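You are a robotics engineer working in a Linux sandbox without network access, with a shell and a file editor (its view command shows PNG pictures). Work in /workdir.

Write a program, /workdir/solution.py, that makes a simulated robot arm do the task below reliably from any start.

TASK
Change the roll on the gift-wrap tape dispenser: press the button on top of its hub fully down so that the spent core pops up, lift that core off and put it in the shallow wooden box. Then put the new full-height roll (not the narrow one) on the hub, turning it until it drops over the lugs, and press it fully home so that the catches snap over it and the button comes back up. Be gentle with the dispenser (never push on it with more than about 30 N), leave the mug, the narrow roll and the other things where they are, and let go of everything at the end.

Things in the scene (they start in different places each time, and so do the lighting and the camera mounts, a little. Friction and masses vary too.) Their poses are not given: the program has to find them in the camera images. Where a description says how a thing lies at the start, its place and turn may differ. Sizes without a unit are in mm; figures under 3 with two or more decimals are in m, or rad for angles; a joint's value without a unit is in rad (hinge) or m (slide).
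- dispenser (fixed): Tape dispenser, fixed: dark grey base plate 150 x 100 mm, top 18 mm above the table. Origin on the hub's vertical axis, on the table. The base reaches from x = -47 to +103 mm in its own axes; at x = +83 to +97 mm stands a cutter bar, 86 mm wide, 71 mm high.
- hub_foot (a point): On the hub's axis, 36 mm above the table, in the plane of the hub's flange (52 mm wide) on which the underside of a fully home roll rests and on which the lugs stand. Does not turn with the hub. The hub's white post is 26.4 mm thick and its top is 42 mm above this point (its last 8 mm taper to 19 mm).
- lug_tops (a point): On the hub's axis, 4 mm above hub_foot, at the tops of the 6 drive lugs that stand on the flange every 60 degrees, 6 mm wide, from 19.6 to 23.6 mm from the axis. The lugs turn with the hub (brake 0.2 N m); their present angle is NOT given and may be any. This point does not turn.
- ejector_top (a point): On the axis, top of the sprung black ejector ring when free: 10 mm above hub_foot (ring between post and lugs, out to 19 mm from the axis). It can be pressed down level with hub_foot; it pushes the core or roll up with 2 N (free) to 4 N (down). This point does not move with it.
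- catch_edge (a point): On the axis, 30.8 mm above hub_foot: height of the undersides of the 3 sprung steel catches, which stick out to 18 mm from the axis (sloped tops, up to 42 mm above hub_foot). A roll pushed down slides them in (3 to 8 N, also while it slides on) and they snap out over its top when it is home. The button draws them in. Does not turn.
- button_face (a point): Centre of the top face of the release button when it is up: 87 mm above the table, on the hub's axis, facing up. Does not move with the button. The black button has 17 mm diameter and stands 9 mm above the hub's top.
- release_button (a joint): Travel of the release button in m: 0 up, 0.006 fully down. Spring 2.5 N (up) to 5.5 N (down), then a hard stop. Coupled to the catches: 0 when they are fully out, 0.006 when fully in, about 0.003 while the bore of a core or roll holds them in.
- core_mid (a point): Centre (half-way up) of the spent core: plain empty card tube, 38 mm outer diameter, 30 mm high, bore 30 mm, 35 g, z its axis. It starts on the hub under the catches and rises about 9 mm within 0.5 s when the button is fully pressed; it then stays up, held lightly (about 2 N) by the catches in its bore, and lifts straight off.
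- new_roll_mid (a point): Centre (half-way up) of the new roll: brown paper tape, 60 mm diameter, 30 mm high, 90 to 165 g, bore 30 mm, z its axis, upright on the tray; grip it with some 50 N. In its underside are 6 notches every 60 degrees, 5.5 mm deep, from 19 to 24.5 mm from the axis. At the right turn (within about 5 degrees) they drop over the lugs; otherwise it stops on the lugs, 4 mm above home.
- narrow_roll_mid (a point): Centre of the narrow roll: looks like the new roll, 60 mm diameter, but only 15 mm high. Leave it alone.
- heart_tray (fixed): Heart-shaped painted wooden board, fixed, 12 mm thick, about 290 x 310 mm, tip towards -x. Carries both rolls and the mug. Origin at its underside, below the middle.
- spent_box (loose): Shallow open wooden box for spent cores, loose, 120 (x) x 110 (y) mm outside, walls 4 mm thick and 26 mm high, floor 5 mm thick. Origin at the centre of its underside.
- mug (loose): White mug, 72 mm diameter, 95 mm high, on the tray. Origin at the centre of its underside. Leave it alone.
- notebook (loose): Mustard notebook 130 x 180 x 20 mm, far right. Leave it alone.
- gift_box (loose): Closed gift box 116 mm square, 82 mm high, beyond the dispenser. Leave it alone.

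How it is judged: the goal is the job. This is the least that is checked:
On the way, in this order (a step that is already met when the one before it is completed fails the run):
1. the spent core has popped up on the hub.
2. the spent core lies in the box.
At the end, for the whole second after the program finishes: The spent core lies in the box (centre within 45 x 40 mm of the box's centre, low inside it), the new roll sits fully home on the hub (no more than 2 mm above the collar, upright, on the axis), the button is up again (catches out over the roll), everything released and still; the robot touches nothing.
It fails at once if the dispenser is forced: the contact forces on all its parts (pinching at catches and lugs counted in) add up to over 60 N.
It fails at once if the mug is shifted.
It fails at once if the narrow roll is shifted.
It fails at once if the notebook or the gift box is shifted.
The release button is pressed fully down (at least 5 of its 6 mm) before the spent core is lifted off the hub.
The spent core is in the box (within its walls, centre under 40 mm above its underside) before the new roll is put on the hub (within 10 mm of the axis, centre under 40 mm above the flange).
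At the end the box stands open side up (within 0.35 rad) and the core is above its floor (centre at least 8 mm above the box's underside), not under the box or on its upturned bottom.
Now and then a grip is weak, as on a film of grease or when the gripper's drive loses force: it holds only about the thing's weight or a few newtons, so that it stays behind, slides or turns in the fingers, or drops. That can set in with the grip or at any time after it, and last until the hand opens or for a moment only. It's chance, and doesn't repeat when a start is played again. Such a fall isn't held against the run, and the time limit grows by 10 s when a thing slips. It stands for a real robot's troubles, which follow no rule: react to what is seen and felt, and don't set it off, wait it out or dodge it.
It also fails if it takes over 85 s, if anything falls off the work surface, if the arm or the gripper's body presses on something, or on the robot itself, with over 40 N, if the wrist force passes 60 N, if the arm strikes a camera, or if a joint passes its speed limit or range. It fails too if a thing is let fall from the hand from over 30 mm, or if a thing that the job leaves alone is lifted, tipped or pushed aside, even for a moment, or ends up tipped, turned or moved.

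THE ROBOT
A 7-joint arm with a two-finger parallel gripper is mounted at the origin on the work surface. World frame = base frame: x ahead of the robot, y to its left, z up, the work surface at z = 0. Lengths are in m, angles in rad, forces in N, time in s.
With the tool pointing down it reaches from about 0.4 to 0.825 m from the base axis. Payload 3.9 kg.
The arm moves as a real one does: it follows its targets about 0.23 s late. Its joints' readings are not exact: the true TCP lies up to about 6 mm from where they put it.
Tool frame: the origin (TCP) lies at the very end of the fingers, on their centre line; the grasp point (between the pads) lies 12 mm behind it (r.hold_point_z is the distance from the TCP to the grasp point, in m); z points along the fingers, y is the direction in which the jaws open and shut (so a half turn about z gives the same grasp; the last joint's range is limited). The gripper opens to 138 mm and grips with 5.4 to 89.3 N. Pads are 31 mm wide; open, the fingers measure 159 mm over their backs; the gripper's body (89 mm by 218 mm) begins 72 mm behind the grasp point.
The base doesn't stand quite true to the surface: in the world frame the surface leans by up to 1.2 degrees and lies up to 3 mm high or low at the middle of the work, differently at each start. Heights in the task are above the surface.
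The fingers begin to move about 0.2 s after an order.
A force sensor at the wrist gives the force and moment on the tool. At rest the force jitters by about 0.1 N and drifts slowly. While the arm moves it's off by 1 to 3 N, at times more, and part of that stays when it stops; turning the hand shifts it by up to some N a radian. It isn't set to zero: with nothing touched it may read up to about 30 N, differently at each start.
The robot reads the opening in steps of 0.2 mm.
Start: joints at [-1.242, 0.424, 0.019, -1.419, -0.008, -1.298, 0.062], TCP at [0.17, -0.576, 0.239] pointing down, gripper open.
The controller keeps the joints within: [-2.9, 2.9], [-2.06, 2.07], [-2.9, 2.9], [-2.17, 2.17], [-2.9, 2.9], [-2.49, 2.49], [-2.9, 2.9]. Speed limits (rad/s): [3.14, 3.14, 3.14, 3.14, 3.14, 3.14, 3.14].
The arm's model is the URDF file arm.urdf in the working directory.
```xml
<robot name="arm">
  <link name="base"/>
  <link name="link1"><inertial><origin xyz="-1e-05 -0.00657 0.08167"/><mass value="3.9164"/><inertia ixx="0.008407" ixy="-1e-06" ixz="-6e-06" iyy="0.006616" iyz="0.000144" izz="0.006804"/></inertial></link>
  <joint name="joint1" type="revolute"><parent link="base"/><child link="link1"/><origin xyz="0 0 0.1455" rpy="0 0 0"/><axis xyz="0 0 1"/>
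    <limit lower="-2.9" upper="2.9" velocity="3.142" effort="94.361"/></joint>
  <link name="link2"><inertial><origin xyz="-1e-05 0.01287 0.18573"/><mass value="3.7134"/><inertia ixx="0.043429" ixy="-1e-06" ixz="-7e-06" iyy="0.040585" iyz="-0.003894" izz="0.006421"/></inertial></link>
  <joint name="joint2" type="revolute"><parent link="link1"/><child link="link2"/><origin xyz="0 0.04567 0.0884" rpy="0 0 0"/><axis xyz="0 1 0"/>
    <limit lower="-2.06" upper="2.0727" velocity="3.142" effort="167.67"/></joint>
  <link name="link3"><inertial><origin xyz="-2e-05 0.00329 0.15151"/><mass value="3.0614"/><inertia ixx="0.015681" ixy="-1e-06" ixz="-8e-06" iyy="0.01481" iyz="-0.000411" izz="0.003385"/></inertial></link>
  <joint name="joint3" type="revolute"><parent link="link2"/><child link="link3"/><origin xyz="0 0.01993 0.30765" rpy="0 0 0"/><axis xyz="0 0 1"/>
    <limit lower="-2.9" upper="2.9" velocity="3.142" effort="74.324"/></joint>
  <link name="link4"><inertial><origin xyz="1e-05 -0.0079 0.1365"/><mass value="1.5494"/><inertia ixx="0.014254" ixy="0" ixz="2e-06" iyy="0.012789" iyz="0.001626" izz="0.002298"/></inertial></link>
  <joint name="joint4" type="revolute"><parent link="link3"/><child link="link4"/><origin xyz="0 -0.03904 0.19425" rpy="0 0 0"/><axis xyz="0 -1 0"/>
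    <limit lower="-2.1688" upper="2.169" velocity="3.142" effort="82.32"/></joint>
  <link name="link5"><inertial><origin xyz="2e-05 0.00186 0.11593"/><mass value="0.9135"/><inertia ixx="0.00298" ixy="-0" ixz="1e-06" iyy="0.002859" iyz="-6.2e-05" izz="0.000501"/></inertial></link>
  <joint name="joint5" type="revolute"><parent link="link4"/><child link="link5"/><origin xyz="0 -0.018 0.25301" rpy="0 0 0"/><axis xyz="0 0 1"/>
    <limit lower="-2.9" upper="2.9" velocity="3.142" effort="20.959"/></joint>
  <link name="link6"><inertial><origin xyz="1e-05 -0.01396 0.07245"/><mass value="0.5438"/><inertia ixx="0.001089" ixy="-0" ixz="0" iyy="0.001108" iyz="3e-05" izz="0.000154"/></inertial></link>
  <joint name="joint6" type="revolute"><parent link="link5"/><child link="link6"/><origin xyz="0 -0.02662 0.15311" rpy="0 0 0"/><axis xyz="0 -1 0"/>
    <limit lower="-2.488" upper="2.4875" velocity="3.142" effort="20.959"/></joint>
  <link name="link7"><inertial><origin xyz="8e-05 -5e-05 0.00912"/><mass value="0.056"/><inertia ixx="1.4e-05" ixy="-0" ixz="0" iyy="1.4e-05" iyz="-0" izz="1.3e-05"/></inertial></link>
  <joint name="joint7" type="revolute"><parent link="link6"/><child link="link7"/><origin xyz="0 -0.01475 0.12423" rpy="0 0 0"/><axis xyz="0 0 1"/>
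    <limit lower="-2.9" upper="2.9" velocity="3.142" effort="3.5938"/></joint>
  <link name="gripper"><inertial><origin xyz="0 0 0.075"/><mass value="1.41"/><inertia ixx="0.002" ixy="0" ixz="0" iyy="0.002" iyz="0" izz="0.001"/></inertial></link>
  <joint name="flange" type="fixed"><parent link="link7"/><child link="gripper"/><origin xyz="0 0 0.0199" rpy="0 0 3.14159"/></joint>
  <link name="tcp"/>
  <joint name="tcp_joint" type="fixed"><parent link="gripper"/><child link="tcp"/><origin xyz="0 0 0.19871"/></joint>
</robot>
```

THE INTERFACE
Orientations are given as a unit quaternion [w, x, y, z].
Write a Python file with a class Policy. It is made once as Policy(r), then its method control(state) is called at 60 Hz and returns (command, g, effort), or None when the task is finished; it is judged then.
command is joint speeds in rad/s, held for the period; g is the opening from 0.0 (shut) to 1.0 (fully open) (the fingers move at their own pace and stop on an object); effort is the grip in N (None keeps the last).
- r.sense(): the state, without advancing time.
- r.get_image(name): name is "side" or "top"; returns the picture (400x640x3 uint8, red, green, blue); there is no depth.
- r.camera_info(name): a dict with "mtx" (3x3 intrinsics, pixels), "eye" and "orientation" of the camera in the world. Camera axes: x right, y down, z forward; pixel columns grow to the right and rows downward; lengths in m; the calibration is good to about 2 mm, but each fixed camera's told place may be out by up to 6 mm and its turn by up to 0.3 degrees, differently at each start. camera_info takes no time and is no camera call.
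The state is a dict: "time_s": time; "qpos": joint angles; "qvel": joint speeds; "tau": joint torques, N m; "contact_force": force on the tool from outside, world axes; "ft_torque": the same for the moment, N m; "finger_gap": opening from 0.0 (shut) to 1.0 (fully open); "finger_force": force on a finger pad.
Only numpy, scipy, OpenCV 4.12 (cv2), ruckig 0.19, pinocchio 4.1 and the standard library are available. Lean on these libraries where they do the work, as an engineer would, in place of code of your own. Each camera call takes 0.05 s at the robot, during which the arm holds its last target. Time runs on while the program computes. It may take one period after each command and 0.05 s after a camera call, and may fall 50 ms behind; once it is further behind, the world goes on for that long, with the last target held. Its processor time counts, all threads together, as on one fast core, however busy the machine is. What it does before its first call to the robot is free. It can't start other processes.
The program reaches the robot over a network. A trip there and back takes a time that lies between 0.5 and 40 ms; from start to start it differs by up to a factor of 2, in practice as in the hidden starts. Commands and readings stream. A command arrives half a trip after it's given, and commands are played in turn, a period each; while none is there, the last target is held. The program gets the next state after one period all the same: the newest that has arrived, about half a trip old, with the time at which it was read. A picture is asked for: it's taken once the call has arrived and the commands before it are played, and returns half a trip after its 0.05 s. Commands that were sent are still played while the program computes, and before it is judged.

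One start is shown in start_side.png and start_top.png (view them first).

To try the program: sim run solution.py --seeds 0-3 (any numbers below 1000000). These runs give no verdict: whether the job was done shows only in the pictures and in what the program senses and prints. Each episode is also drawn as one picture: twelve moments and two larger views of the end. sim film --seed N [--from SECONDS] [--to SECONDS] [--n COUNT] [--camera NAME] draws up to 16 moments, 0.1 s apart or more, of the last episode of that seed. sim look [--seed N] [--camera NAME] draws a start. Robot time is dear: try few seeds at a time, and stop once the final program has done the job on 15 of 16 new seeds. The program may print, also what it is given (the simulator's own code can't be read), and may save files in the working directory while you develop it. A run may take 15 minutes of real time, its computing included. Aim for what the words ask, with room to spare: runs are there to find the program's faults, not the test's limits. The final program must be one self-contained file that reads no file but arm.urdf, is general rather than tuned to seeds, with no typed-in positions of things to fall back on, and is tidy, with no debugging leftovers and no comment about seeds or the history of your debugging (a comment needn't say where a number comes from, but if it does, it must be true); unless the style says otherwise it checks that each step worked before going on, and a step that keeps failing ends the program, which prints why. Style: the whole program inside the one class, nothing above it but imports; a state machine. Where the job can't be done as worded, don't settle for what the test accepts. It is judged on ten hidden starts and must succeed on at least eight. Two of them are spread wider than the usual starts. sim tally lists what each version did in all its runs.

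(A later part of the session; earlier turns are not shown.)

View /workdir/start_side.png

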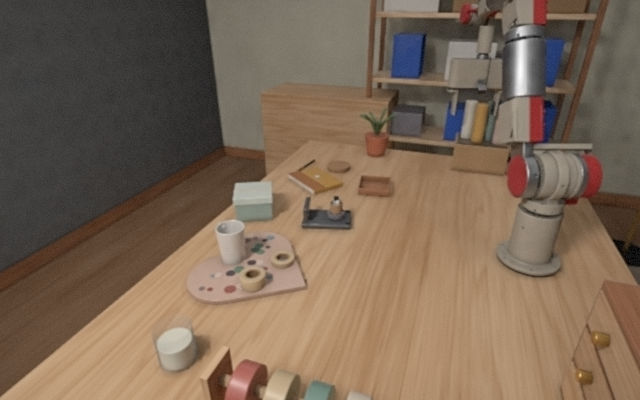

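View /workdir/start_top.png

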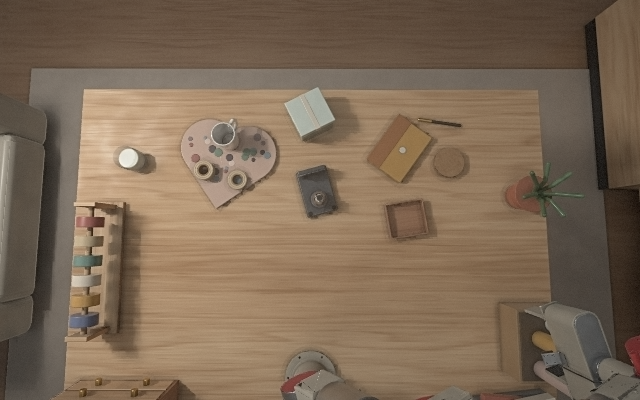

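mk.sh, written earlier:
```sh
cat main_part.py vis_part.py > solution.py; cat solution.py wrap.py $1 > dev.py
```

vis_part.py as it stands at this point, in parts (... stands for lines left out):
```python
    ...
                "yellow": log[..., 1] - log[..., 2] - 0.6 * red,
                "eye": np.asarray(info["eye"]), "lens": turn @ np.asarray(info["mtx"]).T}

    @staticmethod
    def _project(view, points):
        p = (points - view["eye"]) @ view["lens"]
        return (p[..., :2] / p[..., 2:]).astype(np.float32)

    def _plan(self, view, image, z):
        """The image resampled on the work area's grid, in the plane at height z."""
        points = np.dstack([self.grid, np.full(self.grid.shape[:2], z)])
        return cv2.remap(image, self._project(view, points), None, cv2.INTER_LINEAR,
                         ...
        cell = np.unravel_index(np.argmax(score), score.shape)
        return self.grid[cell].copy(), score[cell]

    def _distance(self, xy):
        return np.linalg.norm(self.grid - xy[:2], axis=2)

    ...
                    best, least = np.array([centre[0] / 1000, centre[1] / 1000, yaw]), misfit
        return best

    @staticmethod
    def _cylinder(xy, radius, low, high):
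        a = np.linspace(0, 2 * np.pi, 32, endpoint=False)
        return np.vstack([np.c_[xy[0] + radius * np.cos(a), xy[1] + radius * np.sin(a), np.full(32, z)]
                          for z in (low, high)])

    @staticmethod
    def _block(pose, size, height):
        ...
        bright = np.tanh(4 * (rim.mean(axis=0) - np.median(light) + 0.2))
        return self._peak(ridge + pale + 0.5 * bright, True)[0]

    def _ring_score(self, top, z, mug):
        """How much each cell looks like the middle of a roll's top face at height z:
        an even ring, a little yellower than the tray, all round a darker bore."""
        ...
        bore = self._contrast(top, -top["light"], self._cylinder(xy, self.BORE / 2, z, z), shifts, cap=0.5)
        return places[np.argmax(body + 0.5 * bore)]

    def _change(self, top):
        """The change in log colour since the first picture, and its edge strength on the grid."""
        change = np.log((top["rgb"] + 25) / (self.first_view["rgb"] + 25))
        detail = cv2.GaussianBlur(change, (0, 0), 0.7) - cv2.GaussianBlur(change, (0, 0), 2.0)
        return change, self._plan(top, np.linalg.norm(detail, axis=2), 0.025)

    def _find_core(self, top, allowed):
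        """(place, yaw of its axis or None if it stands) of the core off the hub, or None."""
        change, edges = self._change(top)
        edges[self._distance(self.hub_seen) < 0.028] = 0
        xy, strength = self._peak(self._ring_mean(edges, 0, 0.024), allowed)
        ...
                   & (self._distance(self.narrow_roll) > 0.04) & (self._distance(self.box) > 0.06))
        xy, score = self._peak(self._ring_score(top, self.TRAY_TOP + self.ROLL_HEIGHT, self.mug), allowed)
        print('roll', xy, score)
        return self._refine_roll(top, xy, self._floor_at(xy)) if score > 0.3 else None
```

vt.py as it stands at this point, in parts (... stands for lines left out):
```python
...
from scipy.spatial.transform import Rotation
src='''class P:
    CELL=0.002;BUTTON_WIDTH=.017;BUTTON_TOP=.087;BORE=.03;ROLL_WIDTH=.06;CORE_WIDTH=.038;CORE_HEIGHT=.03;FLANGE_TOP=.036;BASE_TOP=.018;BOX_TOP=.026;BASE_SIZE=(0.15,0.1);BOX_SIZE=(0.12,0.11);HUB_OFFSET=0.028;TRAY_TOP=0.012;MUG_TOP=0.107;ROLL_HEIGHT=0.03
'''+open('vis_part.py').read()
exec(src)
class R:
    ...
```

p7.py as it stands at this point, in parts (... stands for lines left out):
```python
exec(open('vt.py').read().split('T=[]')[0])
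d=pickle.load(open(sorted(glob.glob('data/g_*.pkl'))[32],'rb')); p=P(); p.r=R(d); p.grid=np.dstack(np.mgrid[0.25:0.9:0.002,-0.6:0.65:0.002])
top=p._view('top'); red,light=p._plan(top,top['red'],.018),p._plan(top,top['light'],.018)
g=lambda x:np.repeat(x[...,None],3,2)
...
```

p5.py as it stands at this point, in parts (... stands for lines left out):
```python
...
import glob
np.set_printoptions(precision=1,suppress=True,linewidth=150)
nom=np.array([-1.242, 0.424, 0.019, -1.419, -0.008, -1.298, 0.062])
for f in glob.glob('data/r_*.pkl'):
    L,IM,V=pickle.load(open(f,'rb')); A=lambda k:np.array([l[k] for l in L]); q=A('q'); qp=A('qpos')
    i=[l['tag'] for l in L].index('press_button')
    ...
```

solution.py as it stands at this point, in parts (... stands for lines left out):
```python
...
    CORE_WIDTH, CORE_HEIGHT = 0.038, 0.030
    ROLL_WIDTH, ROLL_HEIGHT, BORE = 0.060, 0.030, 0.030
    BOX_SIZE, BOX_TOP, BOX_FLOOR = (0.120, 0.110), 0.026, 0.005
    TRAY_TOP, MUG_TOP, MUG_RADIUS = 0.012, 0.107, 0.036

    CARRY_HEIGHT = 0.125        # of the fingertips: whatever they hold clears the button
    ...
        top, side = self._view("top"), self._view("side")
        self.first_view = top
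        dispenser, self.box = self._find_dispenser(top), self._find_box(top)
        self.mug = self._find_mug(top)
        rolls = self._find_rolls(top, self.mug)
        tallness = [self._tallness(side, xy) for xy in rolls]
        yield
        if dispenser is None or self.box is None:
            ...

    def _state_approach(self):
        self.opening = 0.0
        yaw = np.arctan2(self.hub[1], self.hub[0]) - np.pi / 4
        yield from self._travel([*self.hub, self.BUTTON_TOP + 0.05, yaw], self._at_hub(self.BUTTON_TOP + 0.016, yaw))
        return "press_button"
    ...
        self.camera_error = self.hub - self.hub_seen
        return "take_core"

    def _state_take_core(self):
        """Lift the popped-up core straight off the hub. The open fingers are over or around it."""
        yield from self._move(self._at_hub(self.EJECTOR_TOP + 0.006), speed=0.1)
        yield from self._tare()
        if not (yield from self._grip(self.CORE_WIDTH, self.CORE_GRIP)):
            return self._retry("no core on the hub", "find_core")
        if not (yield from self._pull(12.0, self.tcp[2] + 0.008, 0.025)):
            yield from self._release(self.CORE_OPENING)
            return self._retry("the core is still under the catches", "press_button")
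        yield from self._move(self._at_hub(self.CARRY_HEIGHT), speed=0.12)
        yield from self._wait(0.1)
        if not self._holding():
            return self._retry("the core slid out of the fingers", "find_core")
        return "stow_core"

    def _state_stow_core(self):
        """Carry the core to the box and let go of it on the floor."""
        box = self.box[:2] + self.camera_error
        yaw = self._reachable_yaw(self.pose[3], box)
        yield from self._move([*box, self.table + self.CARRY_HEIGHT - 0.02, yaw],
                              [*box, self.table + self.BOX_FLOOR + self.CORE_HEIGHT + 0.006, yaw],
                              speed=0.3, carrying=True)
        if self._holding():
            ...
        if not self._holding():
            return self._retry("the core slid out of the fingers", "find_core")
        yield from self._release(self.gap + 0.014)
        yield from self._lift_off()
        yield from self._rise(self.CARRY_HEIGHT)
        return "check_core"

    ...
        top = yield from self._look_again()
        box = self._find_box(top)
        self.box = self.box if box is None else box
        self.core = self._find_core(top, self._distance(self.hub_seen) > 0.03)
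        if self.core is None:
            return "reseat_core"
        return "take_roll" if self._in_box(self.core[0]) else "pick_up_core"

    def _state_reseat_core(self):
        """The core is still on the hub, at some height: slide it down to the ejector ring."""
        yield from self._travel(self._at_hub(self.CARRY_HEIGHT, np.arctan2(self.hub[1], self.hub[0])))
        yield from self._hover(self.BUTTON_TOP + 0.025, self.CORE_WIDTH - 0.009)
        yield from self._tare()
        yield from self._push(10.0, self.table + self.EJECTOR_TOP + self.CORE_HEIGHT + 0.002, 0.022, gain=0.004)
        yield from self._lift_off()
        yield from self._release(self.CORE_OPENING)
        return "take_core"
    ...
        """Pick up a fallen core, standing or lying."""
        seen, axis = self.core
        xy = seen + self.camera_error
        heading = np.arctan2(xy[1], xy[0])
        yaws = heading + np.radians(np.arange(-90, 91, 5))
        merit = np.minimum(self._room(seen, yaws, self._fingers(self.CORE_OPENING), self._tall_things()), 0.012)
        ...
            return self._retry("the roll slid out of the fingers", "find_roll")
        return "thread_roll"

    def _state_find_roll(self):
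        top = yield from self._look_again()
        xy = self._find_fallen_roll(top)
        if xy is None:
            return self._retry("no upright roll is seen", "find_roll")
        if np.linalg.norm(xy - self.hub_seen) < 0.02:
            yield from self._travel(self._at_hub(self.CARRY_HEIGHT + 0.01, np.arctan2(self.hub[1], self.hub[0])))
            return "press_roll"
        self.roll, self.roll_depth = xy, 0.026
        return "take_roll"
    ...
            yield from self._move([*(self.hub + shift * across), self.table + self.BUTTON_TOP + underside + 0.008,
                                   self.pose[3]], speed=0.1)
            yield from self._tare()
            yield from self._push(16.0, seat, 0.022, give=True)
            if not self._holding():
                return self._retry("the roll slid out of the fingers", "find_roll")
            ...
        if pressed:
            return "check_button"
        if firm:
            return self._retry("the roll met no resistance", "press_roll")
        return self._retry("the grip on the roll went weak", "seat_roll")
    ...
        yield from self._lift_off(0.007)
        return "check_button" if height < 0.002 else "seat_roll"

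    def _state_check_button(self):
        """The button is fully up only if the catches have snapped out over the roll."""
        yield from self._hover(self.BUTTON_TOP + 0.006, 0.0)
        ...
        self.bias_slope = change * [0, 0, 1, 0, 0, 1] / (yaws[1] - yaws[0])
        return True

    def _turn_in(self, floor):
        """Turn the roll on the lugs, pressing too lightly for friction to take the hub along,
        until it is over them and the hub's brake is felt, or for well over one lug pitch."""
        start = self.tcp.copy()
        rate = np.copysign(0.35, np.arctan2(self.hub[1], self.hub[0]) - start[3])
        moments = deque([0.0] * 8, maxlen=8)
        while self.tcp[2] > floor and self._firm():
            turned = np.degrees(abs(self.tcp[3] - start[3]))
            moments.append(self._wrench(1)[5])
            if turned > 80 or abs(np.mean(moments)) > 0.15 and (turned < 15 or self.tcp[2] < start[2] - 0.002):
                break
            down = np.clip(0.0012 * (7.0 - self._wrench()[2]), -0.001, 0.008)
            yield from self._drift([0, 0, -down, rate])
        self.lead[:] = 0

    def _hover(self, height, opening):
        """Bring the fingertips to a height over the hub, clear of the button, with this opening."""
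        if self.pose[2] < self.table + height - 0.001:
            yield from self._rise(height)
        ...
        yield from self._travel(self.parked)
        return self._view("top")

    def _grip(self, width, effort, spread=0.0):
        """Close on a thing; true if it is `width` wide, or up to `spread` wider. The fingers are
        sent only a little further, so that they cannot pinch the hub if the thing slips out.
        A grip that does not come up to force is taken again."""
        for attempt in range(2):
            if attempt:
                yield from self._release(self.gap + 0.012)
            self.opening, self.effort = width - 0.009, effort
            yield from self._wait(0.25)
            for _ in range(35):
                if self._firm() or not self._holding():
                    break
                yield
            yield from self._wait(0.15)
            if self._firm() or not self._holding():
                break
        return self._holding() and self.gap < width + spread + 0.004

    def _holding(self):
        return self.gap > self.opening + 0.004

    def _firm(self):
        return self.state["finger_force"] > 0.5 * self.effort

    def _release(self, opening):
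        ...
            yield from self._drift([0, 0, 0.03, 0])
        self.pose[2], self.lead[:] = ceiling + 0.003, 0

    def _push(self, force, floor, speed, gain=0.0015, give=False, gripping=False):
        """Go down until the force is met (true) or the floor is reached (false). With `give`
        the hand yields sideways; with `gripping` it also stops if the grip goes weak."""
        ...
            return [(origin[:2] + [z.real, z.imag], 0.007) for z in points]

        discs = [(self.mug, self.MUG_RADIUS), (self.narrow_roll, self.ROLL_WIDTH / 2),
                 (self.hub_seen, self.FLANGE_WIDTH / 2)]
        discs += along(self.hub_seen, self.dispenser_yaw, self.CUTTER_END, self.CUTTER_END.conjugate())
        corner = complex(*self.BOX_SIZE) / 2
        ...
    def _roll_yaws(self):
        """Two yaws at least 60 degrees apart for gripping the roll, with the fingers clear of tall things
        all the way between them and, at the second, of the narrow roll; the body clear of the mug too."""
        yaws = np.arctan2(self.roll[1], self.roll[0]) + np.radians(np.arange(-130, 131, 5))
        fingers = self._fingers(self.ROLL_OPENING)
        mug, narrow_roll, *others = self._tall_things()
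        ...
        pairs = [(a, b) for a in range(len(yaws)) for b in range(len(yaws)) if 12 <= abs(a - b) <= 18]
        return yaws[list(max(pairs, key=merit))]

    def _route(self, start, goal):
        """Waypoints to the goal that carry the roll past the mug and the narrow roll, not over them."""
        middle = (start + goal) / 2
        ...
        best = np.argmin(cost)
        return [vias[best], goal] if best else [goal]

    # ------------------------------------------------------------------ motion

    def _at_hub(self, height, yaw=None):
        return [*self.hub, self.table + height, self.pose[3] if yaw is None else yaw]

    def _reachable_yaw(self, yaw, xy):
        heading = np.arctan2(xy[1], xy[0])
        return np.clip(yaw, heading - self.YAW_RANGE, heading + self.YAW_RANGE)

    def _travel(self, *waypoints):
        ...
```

```bash
cd /workdir; python3 - <<'E'
s=open('main_part.py').read()
def rep(a,b,new):
    global s
    i=s.index(a); j=s.index(b,i); s=s[:i]+new+s[j:]
def sub(a,b):
    global s
    assert a in s,a
    s=s.replace(a,b)
sub("        self.mug = self._find_mug(top)\n","        self.mug = self._find_mug(top)\n        self.pale_things = self._find_pale_things(top, self.mug)\n")
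sub("(self.hub_seen, self.FLANGE_WIDTH / 2)]","(self.hub_seen, self.FLANGE_WIDTH / 2), *self.pale_things]")
rep('    def _state_take_core','    def _state_stow_core','''    def _state_take_core(self):
        """Lift the popped-up core straight off the hub. The open fingers are over or around it."""
        yield from self._move(self._at_hub(self.EJECTOR_TOP + 0.006), speed=0.1)
        yield from self._tare()
        if not (yield from self._grip(self.CORE_WIDTH, self.CORE_GRIP)):
            return self._retry("no core on the hub", "find_core")
        start = self.tcp[2]
        if not (yield from self._pull(12.0, start + 0.022, 0.03)):
            firm = self._firm()
            yield from self._release(self.CORE_OPENING)
            if firm:
                return self._retry("the core is still under the catches", "press_button")
            return self._retry("the grip on the core went weak",
                               "take_core" if self.tcp[2] < start + 0.012 else "reseat_core")
        yield from self._move(self._at_hub(self.CARRY_HEIGHT), speed=0.15)
        yield from self._wait(0.1)
        return "stow_core" if self._holding() else self._retry("the core slid out of the fingers", "reseat_core")

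''')
sub("self.table + self.CARRY_HEIGHT - 0.02, yaw],\n                              [*box","self.table + self.CARRY_HEIGHT - 0.025, yaw],\n                              [*box")
sub('''        self.core = self._find_core(top, self._distance(self.hub_seen) > 0.03)
        if self.core is None:
''','''        self.core = self._find_core(top, (self._distance(self.hub_seen) > 0.03) & (self._distance(self.mug) > 0.05)
                                    & (self._distance(self.roll) > 0.04) & (self._distance(self.narrow_roll) > 0.04))
        if self.core is None:
            yield from self._travel(self._at_hub(self.CARRY_HEIGHT, self._heading(self.hub)))
''')
sub('''        yield from self._travel(self._at_hub(self.CARRY_HEIGHT, np.arctan2(self.hub[1], self.hub[0])))
        yield from self._hover(self.BUTTON_TOP + 0.025''','''        yield from self._hover(self.BUTTON_TOP + 0.025''')
rep('        yield from self._lift_off()\n        for yaw, bite','    def _state_find_roll','''        self.roll_top = top
        yield from self._lift_off()
        if not (yield from self._grip_roll(yaws[0], 0.008, 12.0)):
            return self._retry("the roll was missed", "find_roll")
        yield from self._release(self.ROLL_OPENING)
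        yield from self._move([*self.pose[:3], yaws[1]])
        return "lift_roll"

    def _state_lift_roll(self):
        if not (yield from self._grip_roll(self.pose[3], self.ROLL_BITE, self.ROLL_GRIP)):
            return self._retry("the roll was missed", "find_roll")
        start = self.tcp[2]
        if (yield from self._pull(15.0, start + 0.012, 0.03)):
            return "carry_roll"
        yield from self._push(4.0, start + 0.003, 0.02, gain=0.01, as_long_as=self._holding)
        return self._retry("the roll did not come up firmly gripped", "lift_roll")

    def _state_carry_roll(self):
        """Carry the roll low, where a fall cannot overturn it, and climb only beside the dispenser."""
        start, yaw = self.pose.copy(), self._reachable_yaw(self.pose[3], self.hub)
        low = max(self.roll_top + 0.007, self.table + 0.049)
        route = [xy + self.camera_error for xy in self._low_route(start[:2] - self.camera_error)]
        high = self.table + self.CARRY_HEIGHT + (0.0 if route else 0.015)
        legs = [[*start[:2], low, start[3]]] + [[*xy, low, yaw] for xy in route]
        legs += [[*legs[-1][:2], high, legs[-1][3]], [*self.hub, high, yaw]]
        yield from self._move(*legs, speed=0.25, carrying=True)
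        if not self._holding():
            return self._retry("the roll slid out of the fingers", "find_roll")
        return "thread_roll"

''')
sub('''        if not (yield from self._grip_roll(yaws[0], 0.008, 12.0)):''','''        if not (yield from self._grip_roll(0.008, 12.0)):''')
sub("self._grip_roll(self.pose[3], ","self._grip_roll(")
sub('''    def _turn_in''','''    def _grip_roll(self, bite, effort):
        """Put the fingers down beside the roll, shifting over if one lands on it, and close them."""
        yield from self._release(self.ROLL_OPENING)
        jaws = np.array([-np.sin(self.pose[3]), np.cos(self.pose[3])])
        for _ in range(3):
            if (yield from self._touch(self.roll_top - bite + 0.001, 0.022)) is None:
                return (yield from self._grip(self.ROLL_WIDTH, effort))
            if self.tcp[2] < self.roll_top - 0.007:     # on something low beside the roll
                yield from self._lift_off(0.0005)
                return (yield from self._grip(self.ROLL_WIDTH, effort))
            yield from self._wait(0.1)
            shift = 0.008 * jaws * self._touching_side(jaws)
            yield from self._lift_off()
            yield from self._move(self.pose + [*shift, 0, 0])
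        return False

    def _turn_in''')
sub("""np.arctan2(self.hub[1], self.hub[0])))
            return "press_roll\"""","""np.arctan2(self.hub[1], self.hub[0])))
            return "press_roll\"""")
rep('''            yield from self._push(16.0, seat''','    def _state_check_button','''            yield from self._push(16.0, seat, 0.022, give=True, as_long_as=self._holding)
            if not self._firm():
                yield from self._release(self.ROLL_OPENING)
                yield from self._rise(self.CARRY_HEIGHT + 0.01)
                return self._retry("the grip on the roll went weak", "press_roll")
            if self.tcp[2] < seat + 0.016:
                return "seat_roll"
            yield from self._rise(self.BUTTON_TOP + underside + 0.008)
        return self._retry("the roll does not go over the post", "thread_roll")

    def _state_seat_roll(self):
        """Grip the roll afresh on the hub's axis, turn it until it drops over the lugs, and push it home."""
        yield from self._release(self.ROLL_OPENING)
        height = self.EJECTOR_TOP + 0.011
        if self.pose[2] < self.table + height + 0.001:      # come from above, so that no joint reverses under load
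            yield from self._rise(height + 0.012)
            yield from self._tare(0.0)
        yield from self._move(self._at_hub(height), speed=0.05)
        yield from self._tare(0.2)
        if not (yield from self._grip(self.ROLL_WIDTH, self.ROLL_GRIP)):
            return self._retry("no roll on the hub", "find_roll")
        floor = self.table + self.FLANGE_TOP + 0.003
        met = yield from self._push(6.0, floor, 0.010, gain=0.002, as_long_as=self._firm)
        dropped = met and (yield from self._turn_in(floor))
        home = dropped and (yield from self._push(18.0, floor, 0.008, as_long_as=self._firm))
        yield from self._wait(0.25 * home)
        firm = self._firm()
        yield from self._release(self.ROLL_OPENING)
        if home:
            return "check_button"
        if not firm:
            return self._retry("the grip on the roll went weak", "seat_roll")
        yield from self._rise(self.BUTTON_TOP + (0.0 if met else 0.02))
        return self._retry("the roll has not gone home", "press_roll")

    def _state_press_roll(self):
        """From above the roll, push it down with the fingertips on its top face and see how far it goes."""
        yield from self._hover(max(self.pose[2] - self.table, self.BUTTON_TOP + 0.006), 0.042)
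        home = self.table + self.FLANGE_TOP + self.ROLL_HEIGHT
        if (yield from self._touch(home - 0.004, 0.025)) is None:
            return self._retry("no roll on the hub", "find_roll")
        yield from self._push(18.0, home - 0.004, 0.015)
        yield from self._wait(0.25)
        height = self.tcp[2] - home
        yield from self._lift_off()
        return "check_button" if height < 0.002 else "seat_roll"

''')
rep('    def _turn_in','    def _hover','''    def _turn_in(self, floor):
        """Turn the roll on the lugs, pressing too lightly for friction to take the hub along, until
        the hub's brake is felt or for well over one lug pitch. True if it seems to be over the lugs."""
        start = self.tcp.copy()
        rate = np.copysign(0.35, self._heading(self.hub) - start[3])
        moments = deque([0.0] * 8, maxlen=8)
        turned, sunk, braked = 0.0, False, False
        while turned < 80 and not braked and self.tcp[2] > floor and self._firm():
            down = np.clip(0.0012 * (7.0 - self._wrench()[2]), -0.001, 0.008)
            yield from self._drift([0, 0, -down, rate])
            moments.append(self._wrench(1)[5])
            turned, sunk = np.degrees(abs(self.tcp[3] - start[3])), self.tcp[2] < start[2] - 0.002
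            braked = abs(np.mean(moments)) > 0.15 and (sunk or turned < 15)
        self.lead[:] = 0
        return sunk or braked

''')
rep('    def _grip(self','    def _holding','''    def _grip(self, width, effort, spread=0.0):
        """Close on a thing; true if it is `width` wide, or up to `spread` wider. The fingers are
        sent only a little further, so that they cannot pinch the hub if the thing slips out."""
        self.opening, self.effort = width - 0.009, effort
        yield from self._wait(0.25)
        for _ in range(35):
            if self._firm() or not self._holding():
                break
            yield
        yield from self._wait(0.15)
        return self._holding() and self.gap < width + spread + 0.004

''')
sub("> 0.5 * self.effort","> 0.7 * self.effort")
rep('    def _push(self','    @staticmethod\n    def _give_way','''    def _push(self, force, floor, speed, gain=0.0015, give=False, as_long_as=lambda: True):
        """Go down until the force is met (true) or the floor is reached (false).
        With `give` the hand yields sideways."""
        while self.tcp[2] > floor and self.pose[2] > floor - 0.012 and as_long_as():
            felt = self._wrench()
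            if felt[2] > force:
                break
            sideways = self._give_way(felt) if give else (0, 0)
            yield from self._drift([*sideways, -np.clip(gain * (force - felt[2]), 0.003, speed), 0])
        self.lead[:] = 0
        return self._wrench()[2] > force

    def _pull(self, force, ceiling, speed):
        """Go up to the ceiling (true), unless that takes more than the force or the grip goes weak (false)."""
        while self.tcp[2] < ceiling and self._wrench()[2] > -force and self._firm():
            yield from self._drift([0, 0, speed, 0])
        self.lead[:] = 0
        if self.tcp[2] < ceiling:
            self.pose[2] = self.tcp[2]
        return self.tcp[2] >= ceiling

''')
rep('    def _route(','    # ------------------------------------------------------------------ motion','''    def _low_route(self, start):
        """Waypoints that lead the held roll between the tall things to a place beside the hub;
        none if there is no room for that."""
        free = np.ones(self.grid.shape[:2], np.uint8)
        for centre, radius in self._tall_things():
            row, column = self._cell(centre)
            cv2.circle(free, (int(column), int(row)), round(radius / self.CELL), 0, -1)
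        room = cv2.distanceTransform(free, cv2.DIST_L2, cv2.DIST_MASK_PRECISE) * self.CELL
        room[self._distance(np.zeros(2)) < 0.41] = 0        # out of the arm's reach when it is low

        angles = np.radians(np.arange(0, 360, 15))
        ends = (self.hub_seen + 0.1 * np.c_[np.cos(angles), np.sin(angles)])[:, None]
        vias = (start + ends) / 2 + np.mgrid[-0.16:0.17:0.02, -0.16:0.17:0.02].reshape(2, -1).T
        share = np.linspace(0, 1, 20)[:, None, None, None]
        rooms = room[self._cell(np.vstack([start + share * (vias - start), vias + share * (ends - vias)]))]
        straight = np.linalg.norm(vias - (start + ends) / 2, axis=2) < 0.001
        cost = (np.linalg.norm(vias - start, axis=2) + np.linalg.norm(vias - ends, axis=2) - 0.03 * straight
                + 10 * np.maximum(0.075 - rooms, 0).mean(axis=0))
        cost[rooms.min(axis=0) < np.clip(rooms[0] - 0.001, 0.047, 0.064)] = np.inf
        end, via = np.unravel_index(np.argmin(cost), cost.shape)
        if np.isinf(cost[end, via]) or np.linalg.norm(start - self.hub_seen) < 0.12:
            return []
        return [ends[end, 0]] if straight[end, via] else [vias[end, via], ends[end, 0]]

''')
sub('''    def _reachable_yaw(self, yaw, xy):
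        heading = np.arctan2(xy[1], xy[0])
''','''    @staticmethod
    def _heading(xy):
        return np.arctan2(xy[1], xy[0])

    def _reachable_yaw(self, yaw, xy):
        heading = self._heading(xy)
''')
s=s.replace("np.arctan2(self.hub[1], self.hub[0])","self._heading(self.hub)").replace("np.arctan2(self.roll[1], self.roll[0])","self._heading(self.roll)").replace("heading = np.arctan2(xy[1], xy[0])","heading = self._heading(xy)")
open('main_part.py','w').write(s)

s=open('vis_part.py').read()
sub('''    def _distance(''','''    def _cell(self, xy):
        """Grid indices of points."""
        cells = np.round((xy - self.grid[0, 0]) / self.CELL).astype(int)
        return tuple(np.moveaxis(np.clip(cells, 0, np.array(self.grid.shape[:2]) - 1), -1, 0))

    def _distance(''')
sub('''    def _ring_score''','''    def _find_pale_things(self, top, mug):
        """Discs along the outlines of large pale things other than the mug, such as the gift box."""
        red, light = (self._plan(top, top[k], self.GIFT_TOP) for k in ("red", "light"))
        pale = (red < np.median(red) - 0.1) & (light > np.median(light) - 0.1) & (self._distance(mug) > 0.06)
        pale = cv2.morphologyEx(pale.astype(np.uint8), cv2.MORPH_OPEN, np.ones((13, 13), np.uint8))
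        outlines = cv2.findContours(pale, cv2.RETR_EXTERNAL, cv2.CHAIN_APPROX_NONE)[0]
        return [(self.grid[row, column], 0.015) for outline in outlines for column, row in outline[::8, 0]]

    def _ring_score''')
rep('    def _change','    def _find_core','''    def _change(self, top):
        """The change in log colour since the first picture, and on the grid the strength of its
        sharp part, without soft shadows or the flicker along edges that were there before."""
        now, before = np.log(top["rgb"] + 25), np.log(self.first_view["rgb"] + 25)
        new = now - np.clip(now, cv2.erode(before, None), cv2.dilate(before, None))
        detail = cv2.GaussianBlur(new, (0, 0), 0.7) - cv2.GaussianBlur(new, (0, 0), 2.0)
        return now - before, self._plan(top, np.linalg.norm(detail, axis=2), 0.025)

''')
sub("if score > 0.3 else None","if score > 0.45 else None")
open('vis_part.py','w').write(s)
s=open('main_part.py').read()
sub("TRAY_TOP, MUG_TOP, MUG_RADIUS = 0.012, 0.107, 0.036","TRAY_TOP, GIFT_TOP, MUG_TOP, MUG_RADIUS = 0.012, 0.082, 0.107, 0.036")
open('main_part.py','w').write(s)
E
sh mk.sh; cat > off.py <<'E'
import pickle,glob,cv2,numpy as np,time,io,contextlib
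from solution import Policy
np.set_printoptions(precision=3,suppress=True,linewidth=200)
class R:
    def __init__(s,d): s.d=d;s.i=0
    def camera_info(s,n): return s.d[n+'_info']
    def get_image(s,n): s.i+=1; return s.d[n][s.i%len(s.d[n])]
def survey(d):
    p=Policy(R(d)); p.state={'time_s':0}
    g=p._state_survey()
    try:
        while 1: next(g)
    except StopIteration as e: assert e.value=='approach'
    return p
if __name__=='__main__':
  T=[]
  for f in sorted(glob.glob('data/g_*.pkl')):
    d=pickle.load(open(f,'rb')); p=survey(d); p.pose[3]=.7
    t=time.process_time(); ys=p._roll_yaws(); t1=time.process_time(); rt=p._low_route(p.roll); t2=time.process_time()
    mug,nar,*o=p._tall_things(); F=p._fingers(.084)
    print(len(rt),ys,'mug',p._room(p.roll,np.linspace(*ys,20),F,[mug]).min().round(3),'nar',p._room(p.roll,ys,F,[nar]),'body',p._room(p.roll,ys,p.BODY_SIZE,[mug],-.016),'%.2f %.2f'%(t1-t,t2-t1))
    im=np.ascontiguousarray(p._plan(p.first_view,p.first_view['rgb'],.03)[...,::-1].astype('u1'))
    c=lambda xy:tuple(int(v) for v in p._cell(np.array(xy))[::-1])
    for ce,r in p._tall_things(): cv2.circle(im,c(ce),round(r/.002),(255,0,0))
    pts=[p.roll,*rt,p.hub]
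    for a,b in zip(pts,pts[1:]): cv2.line(im,c(a),c(b),(0,0,255),1); cv2.circle(im,c(a),22,(0,0,255))
    T.append(cv2.resize(im[::-1,::-1][:,40:440],None,fx=.6,fy=.6,interpolation=cv2.INTER_AREA))
  cv2.imwrite('T.png',np.vstack([np.hstack(T[i:i+8]) for i in range(0,48,8)]))
E
OMP_NUM_THREADS=1 python3 off.py
cat > off2.py <<'E'
from off import *
for f in sorted(glob.glob('data/r_*.pkl')):
    L,IM,V=pickle.load(open(f,'rb')); T=[i for i in IM if i[1]=='top']; S=[i for i in IM if i[1]=='side']
    d={'top':[i[2] for i in T[:2]],'side':[i[2] for i in S[:2]],'top_info':T[0][3],'side_info':S[0][3]}
    p=survey(d); print(f,'hub',p.hub_seen,'roll',p.roll)
    for k in range(2,len(T),2):
        d['top']=[i[2] for i in T[k:k+2]]; tag=min(L,key=lambda l:abs(l['time_s']-T[k][0]-.05))['tag']; print('  %.1f'%T[k][0],tag,end=' ')
        top=p._view('top')
        D=p._distance
        if np.linalg.norm(min(L,key=lambda l:abs(l['time_s']-T[k][0]))['x'][:2]-p.parked[:2])>.05: p._find_core(top,D(p.box)<.07)
        elif T[k][0]>39 or 'roll' in tag and T[k][0]>25: p._find_fallen_roll(top)
        else: p._find_core(top,(D(p.hub_seen)>.03)&(D(p.mug)>.05)&(D(p.roll)>.04)&(D(p.narrow_roll)>.04))
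E
python3 off2.py
```

View /workdir/T.png

```text
2 [ 0.421 -1.15 ] mug 0.025 nar [0.034 0.05 ] body [-0.013  0.037] 0.00 0.02
2 [0.171 1.742] mug 0.034 nar [0.049 0.082] body [0.015 0.017] 0.01 0.03
1 [0.103 1.674] mug 0.033 nar [0.063 0.098] body [0.014 0.017] 0.01 0.02
2 [-0.441 -1.663] mug 0.029 nar [0.055 0.078] body [0.015 0.019] 0.01 0.03
2 [-0.031 -1.514] mug 0.026 nar [0.069 0.095] body [-0.003  0.034] 0.01 0.02
1 [-0.036  1.535] mug 0.033 nar [0.044 0.075] body [0.012 0.02 ] 0.01 0.03
2 [ 0.425 -1.059] mug 0.025 nar [0.02  0.049] body [0.008 0.015] 0.01 0.03
0 [ 0.801 -0.77 ] mug 0.052 nar [0.034 0.071] body [0.044 0.018] 0.01 0.03
1 [-0.119  0.928] mug 0.025 nar [0.021 0.025] body [0.012 0.014] 0.01 0.03
1 [ 1.061 -0.248] mug 0.025 nar [0.095 0.066] body [0.011 0.017] 0.01 0.03
2 [ 0.521 -0.526] mug 0.027 nar [0.021 0.027] body [0.014 0.018] 0.01 0.02
2 [ 0.168 -1.228] mug 0.028 nar [0.007 0.022] body [0.013 0.014] 0.01 0.03
1 [0.34 1.91] mug 0.035 nar [0.035 0.065] body [0.017 0.016] 0.01 0.03
2 [ 0.018 -1.029] mug 0.028 nar [0.016 0.025] body [0.016 0.015] 0.01 0.03
1 [ 1.301 -0.008] mug 0.027 nar [0.121 0.082] body [0.013 0.018] 0.01 0.03
2 [ 0.761 -0.81 ] mug 0.03 nar [0.03  0.055] body [0.011 0.016] 0.01 0.03
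1 [0.618 1.927] mug 0.025 nar [0.105 0.144] body [0.011 0.018] 0.01 0.02
0 [0.393 1.877] mug 0.027 nar [0.089 0.125] body [0.009 0.017] 0.01 0.03
1 [ 1.122 -0.449] mug 0.042 nar [0.052 0.019] body [0.025 0.02 ] 0.01 0.03
1 [0.044 1.091] mug 0.027 nar [0.013 0.024] body [0.015 0.014] 0.01 0.03
2 [ 0.495 -0.64 ] mug 0.028 nar [0.01  0.024] body [0.015 0.018] 0.01 0.03
2 [ 0.127 -1.095] mug 0.029 nar [0.055 0.077] body [0.016 0.019] 0.01 0.03
2 [ 0.093 -1.216] mug 0.026 nar [0.054 0.079] body [0.012 0.017] 0.01 0.03
1 [0.1   1.584] mug 0.028 nar [0.083 0.118] body [0.01 0.02] 0.01 0.03
2 [ 0.588 -0.982] mug 0.025 nar [0.03  0.047] body [0.002 0.021] 0.01 0.03
0 [-0.    -1.571] mug 0.026 nar [0.094 0.131] body [-0.005  0.032] 0.01 0.03
1 [0.18  1.576] mug 0.028 nar [0.013 0.017] body [0.014 0.013] 0.01 0.03
1 [-0.062  1.509] mug 0.035 nar [0.039 0.068] body [0.015 0.019] 0.00 0.02
2 [ 0.356 -0.865] mug 0.028 nar [0.015 0.026] body [0.015 0.017] 0.01 0.03
2 [-0.665 -1.799] mug 0.028 nar [0.085 0.114] body [0.015 0.025] 0.01 0.03
0 [ 0.247 -1.324] mug 0.026 nar [0.043 0.072] body [0.    0.026] 0.01 0.03
1 [1.634 0.586] mug 0.025 nar [0.06  0.042] body [0.012 0.015] 0.01 0.03
0 [-0.586 -1.633] mug 0.026 nar [0.07  0.097] body [0.013 0.019] 0.01 0.03
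1 [0.545 1.942] mug 0.026 nar [0.107 0.143] body [0.011 0.015] 0.01 0.03
1 [0.363 1.934] mug 0.043 nar [0.025 0.059] body [0.022 0.022] 0.01 0.03
1 [ 1.186 -0.385] mug 0.041 nar [0.043 0.019] body [0.027 0.017] 0.01 0.03
1 [1.981 0.497] mug 0.038 nar [0.022 0.021] body [-0.02   0.058] 0.01 0.03
0 [ 0.791 -0.78 ] mug 0.033 nar [0.02 0.03] body [-0.005  0.041] 0.01 0.03
1 [0.128 1.437] mug 0.028 nar [0.032 0.054] body [0.013 0.019] 0.01 0.03
1 [1.296 0.074] mug 0.027 nar [0.045 0.023] body [0.013 0.018] 0.01 0.03
2 [ 0.805 -0.766] mug 0.038 nar [0.021 0.023] body [-0.016  0.056] 0.01 0.03
2 [-0.235 -1.282] mug 0.029 nar [0.029 0.04 ] body [0.016 0.017] 0.01 0.03
1 [0.009 1.405] mug 0.027 nar [0.08  0.113] body [0.012 0.017] 0.01 0.02
2 [-0.295 -1.691] mug 0.027 nar [0.063 0.095] body [0.012 0.017] 0.01 0.03
1 [ 1.021 -0.375] mug 0.027 nar [0.049 0.021] body [0.011 0.019] 0.01 0.03
1 [0.504 1.813] mug 0.026 nar [0.044 0.064] body [0.012 0.017] 0.01 0.03
0 [-0.08  -1.563] mug 0.026 nar [0.051 0.083] body [0.009 0.017] 0.01 0.03
2 [ 0.44  -1.131] mug 0.026 nar [0.029 0.048] body [-0.008  0.034] 0.01 0.03
data/r_446_093.pkl hub [0.446 0.088] roll [0.634 0.228]
  24.4 take_roll core [ 0.482 -0.244] 0.22704825 None 0.27728382 0.27728382
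  30.0 find_roll roll [0.618 0.22 ] 0.90404546
data/r_461_001.pkl hub [ 0.461 -0.001] roll [0.506 0.217]
  17.9 pick_up_core core [ 0.418 -0.196] 0.13526444 None 0.23910326 0.23910326
  30.1 take_roll core [ 0.396 -0.344] 0.20987968 None 0.25346625 0.25346625
  41.9 take_roll roll [0.448 0.132] 0.30790356
data/r_494_057.pkl hub [0.489 0.056] roll [0.505 0.475]
  17.5 reseat_core core [ 0.426 -0.02 ] 0.005912422 1.3089969389957472 0.068146765 0.058472723
  34.4 take_roll core [ 0.492 -0.38 ] 0.21103454 None 0.26789734 0.26789734
data/r_495_042.pkl hub [0.496 0.037] roll [0.603 0.27 ]
data/r_511_114.pkl hub [ 0.508 -0.116] roll [0.618 0.086]
  20.6 take_roll core [ 0.432 -0.36 ] 0.17530172 None 0.2396087 0.2396087
data/r_536_078.pkl hub [ 0.536 -0.078] roll [0.451 0.377]
  17.5 pick_up_core core [ 0.476 -0.182] 0.14648294 None 0.23013636 0.23013636
  29.7 take_roll core [ 0.418 -0.292] 0.11528714 None 0.23179334 0.23179334
  45.7 find_roll roll [ 0.53  -0.094] 0.86610705
data/r_536_087.pkl hub [ 0.535 -0.094] roll [0.591 0.169]
  24.1 take_roll core [ 0.444 -0.408] 0.18072085 None 0.23440903 0.23440903
data/r_547_047.pkl hub [0.548 0.048] roll [0.611 0.277]
  16.8 reseat_core core [ 0.564 -0.046] 0.0070518423 1.8325957145940461 0.079135194 0.06838228
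  27.2 reseat_core core [ 0.554 -0.048] 0.006501656 0.5235987755982988 0.08184244 0.06954387
  38.8 pick_up_core core [ 0.542 -0.168] 0.15355185 None 0.25721118 0.25721118
  51.3 take_roll core [ 0.498 -0.298] 0.1855336 None 0.26104662 0.26104662
  67.6 find_roll roll [0.278 0.06 ] 0.05997467
  67.6 find_roll roll [0.276 0.058] 0.05455056
  67.6 find_roll roll [0.276 0.06 ] -0.04576236
  67.6 find_roll roll [0.264 0.056] -0.003440559
  67.6 find_roll roll [0.266 0.056] -0.01577738
data/r_552_077.pkl hub [ 0.544 -0.084] roll [0.558 0.319]
  23.0 take_roll core [ 0.556 -0.416] 0.14886497 None 0.2520739 0.2520739
data/r_584_045.pkl hub [0.586 0.041] roll [0.369 0.32 ]
  21.4 take_roll core [ 0.42 -0.27] 0.14262012 None 0.23883049 0.23883049
data/r_656_064.pkl hub [ 0.656 -0.065] roll [0.51  0.097]
  17.4 pick_up_core core [0.898 0.062] 0.011795411 1.5707963267948966 0.05103692 0.03761927
  25.7 pick_up_core core [0.898 0.062] 0.031647295 1.5707963267948966 0.08409349 0.061506473
  33.7 pick_up_core core [0.898 0.062] 0.030789861 1.5707963267948966 0.08471075 0.05995802
  41.6 pick_up_core roll [0.508 0.1  ] 0.86458236
  50.0 pick_up_core roll [0.502 0.098] 0.8779394
```

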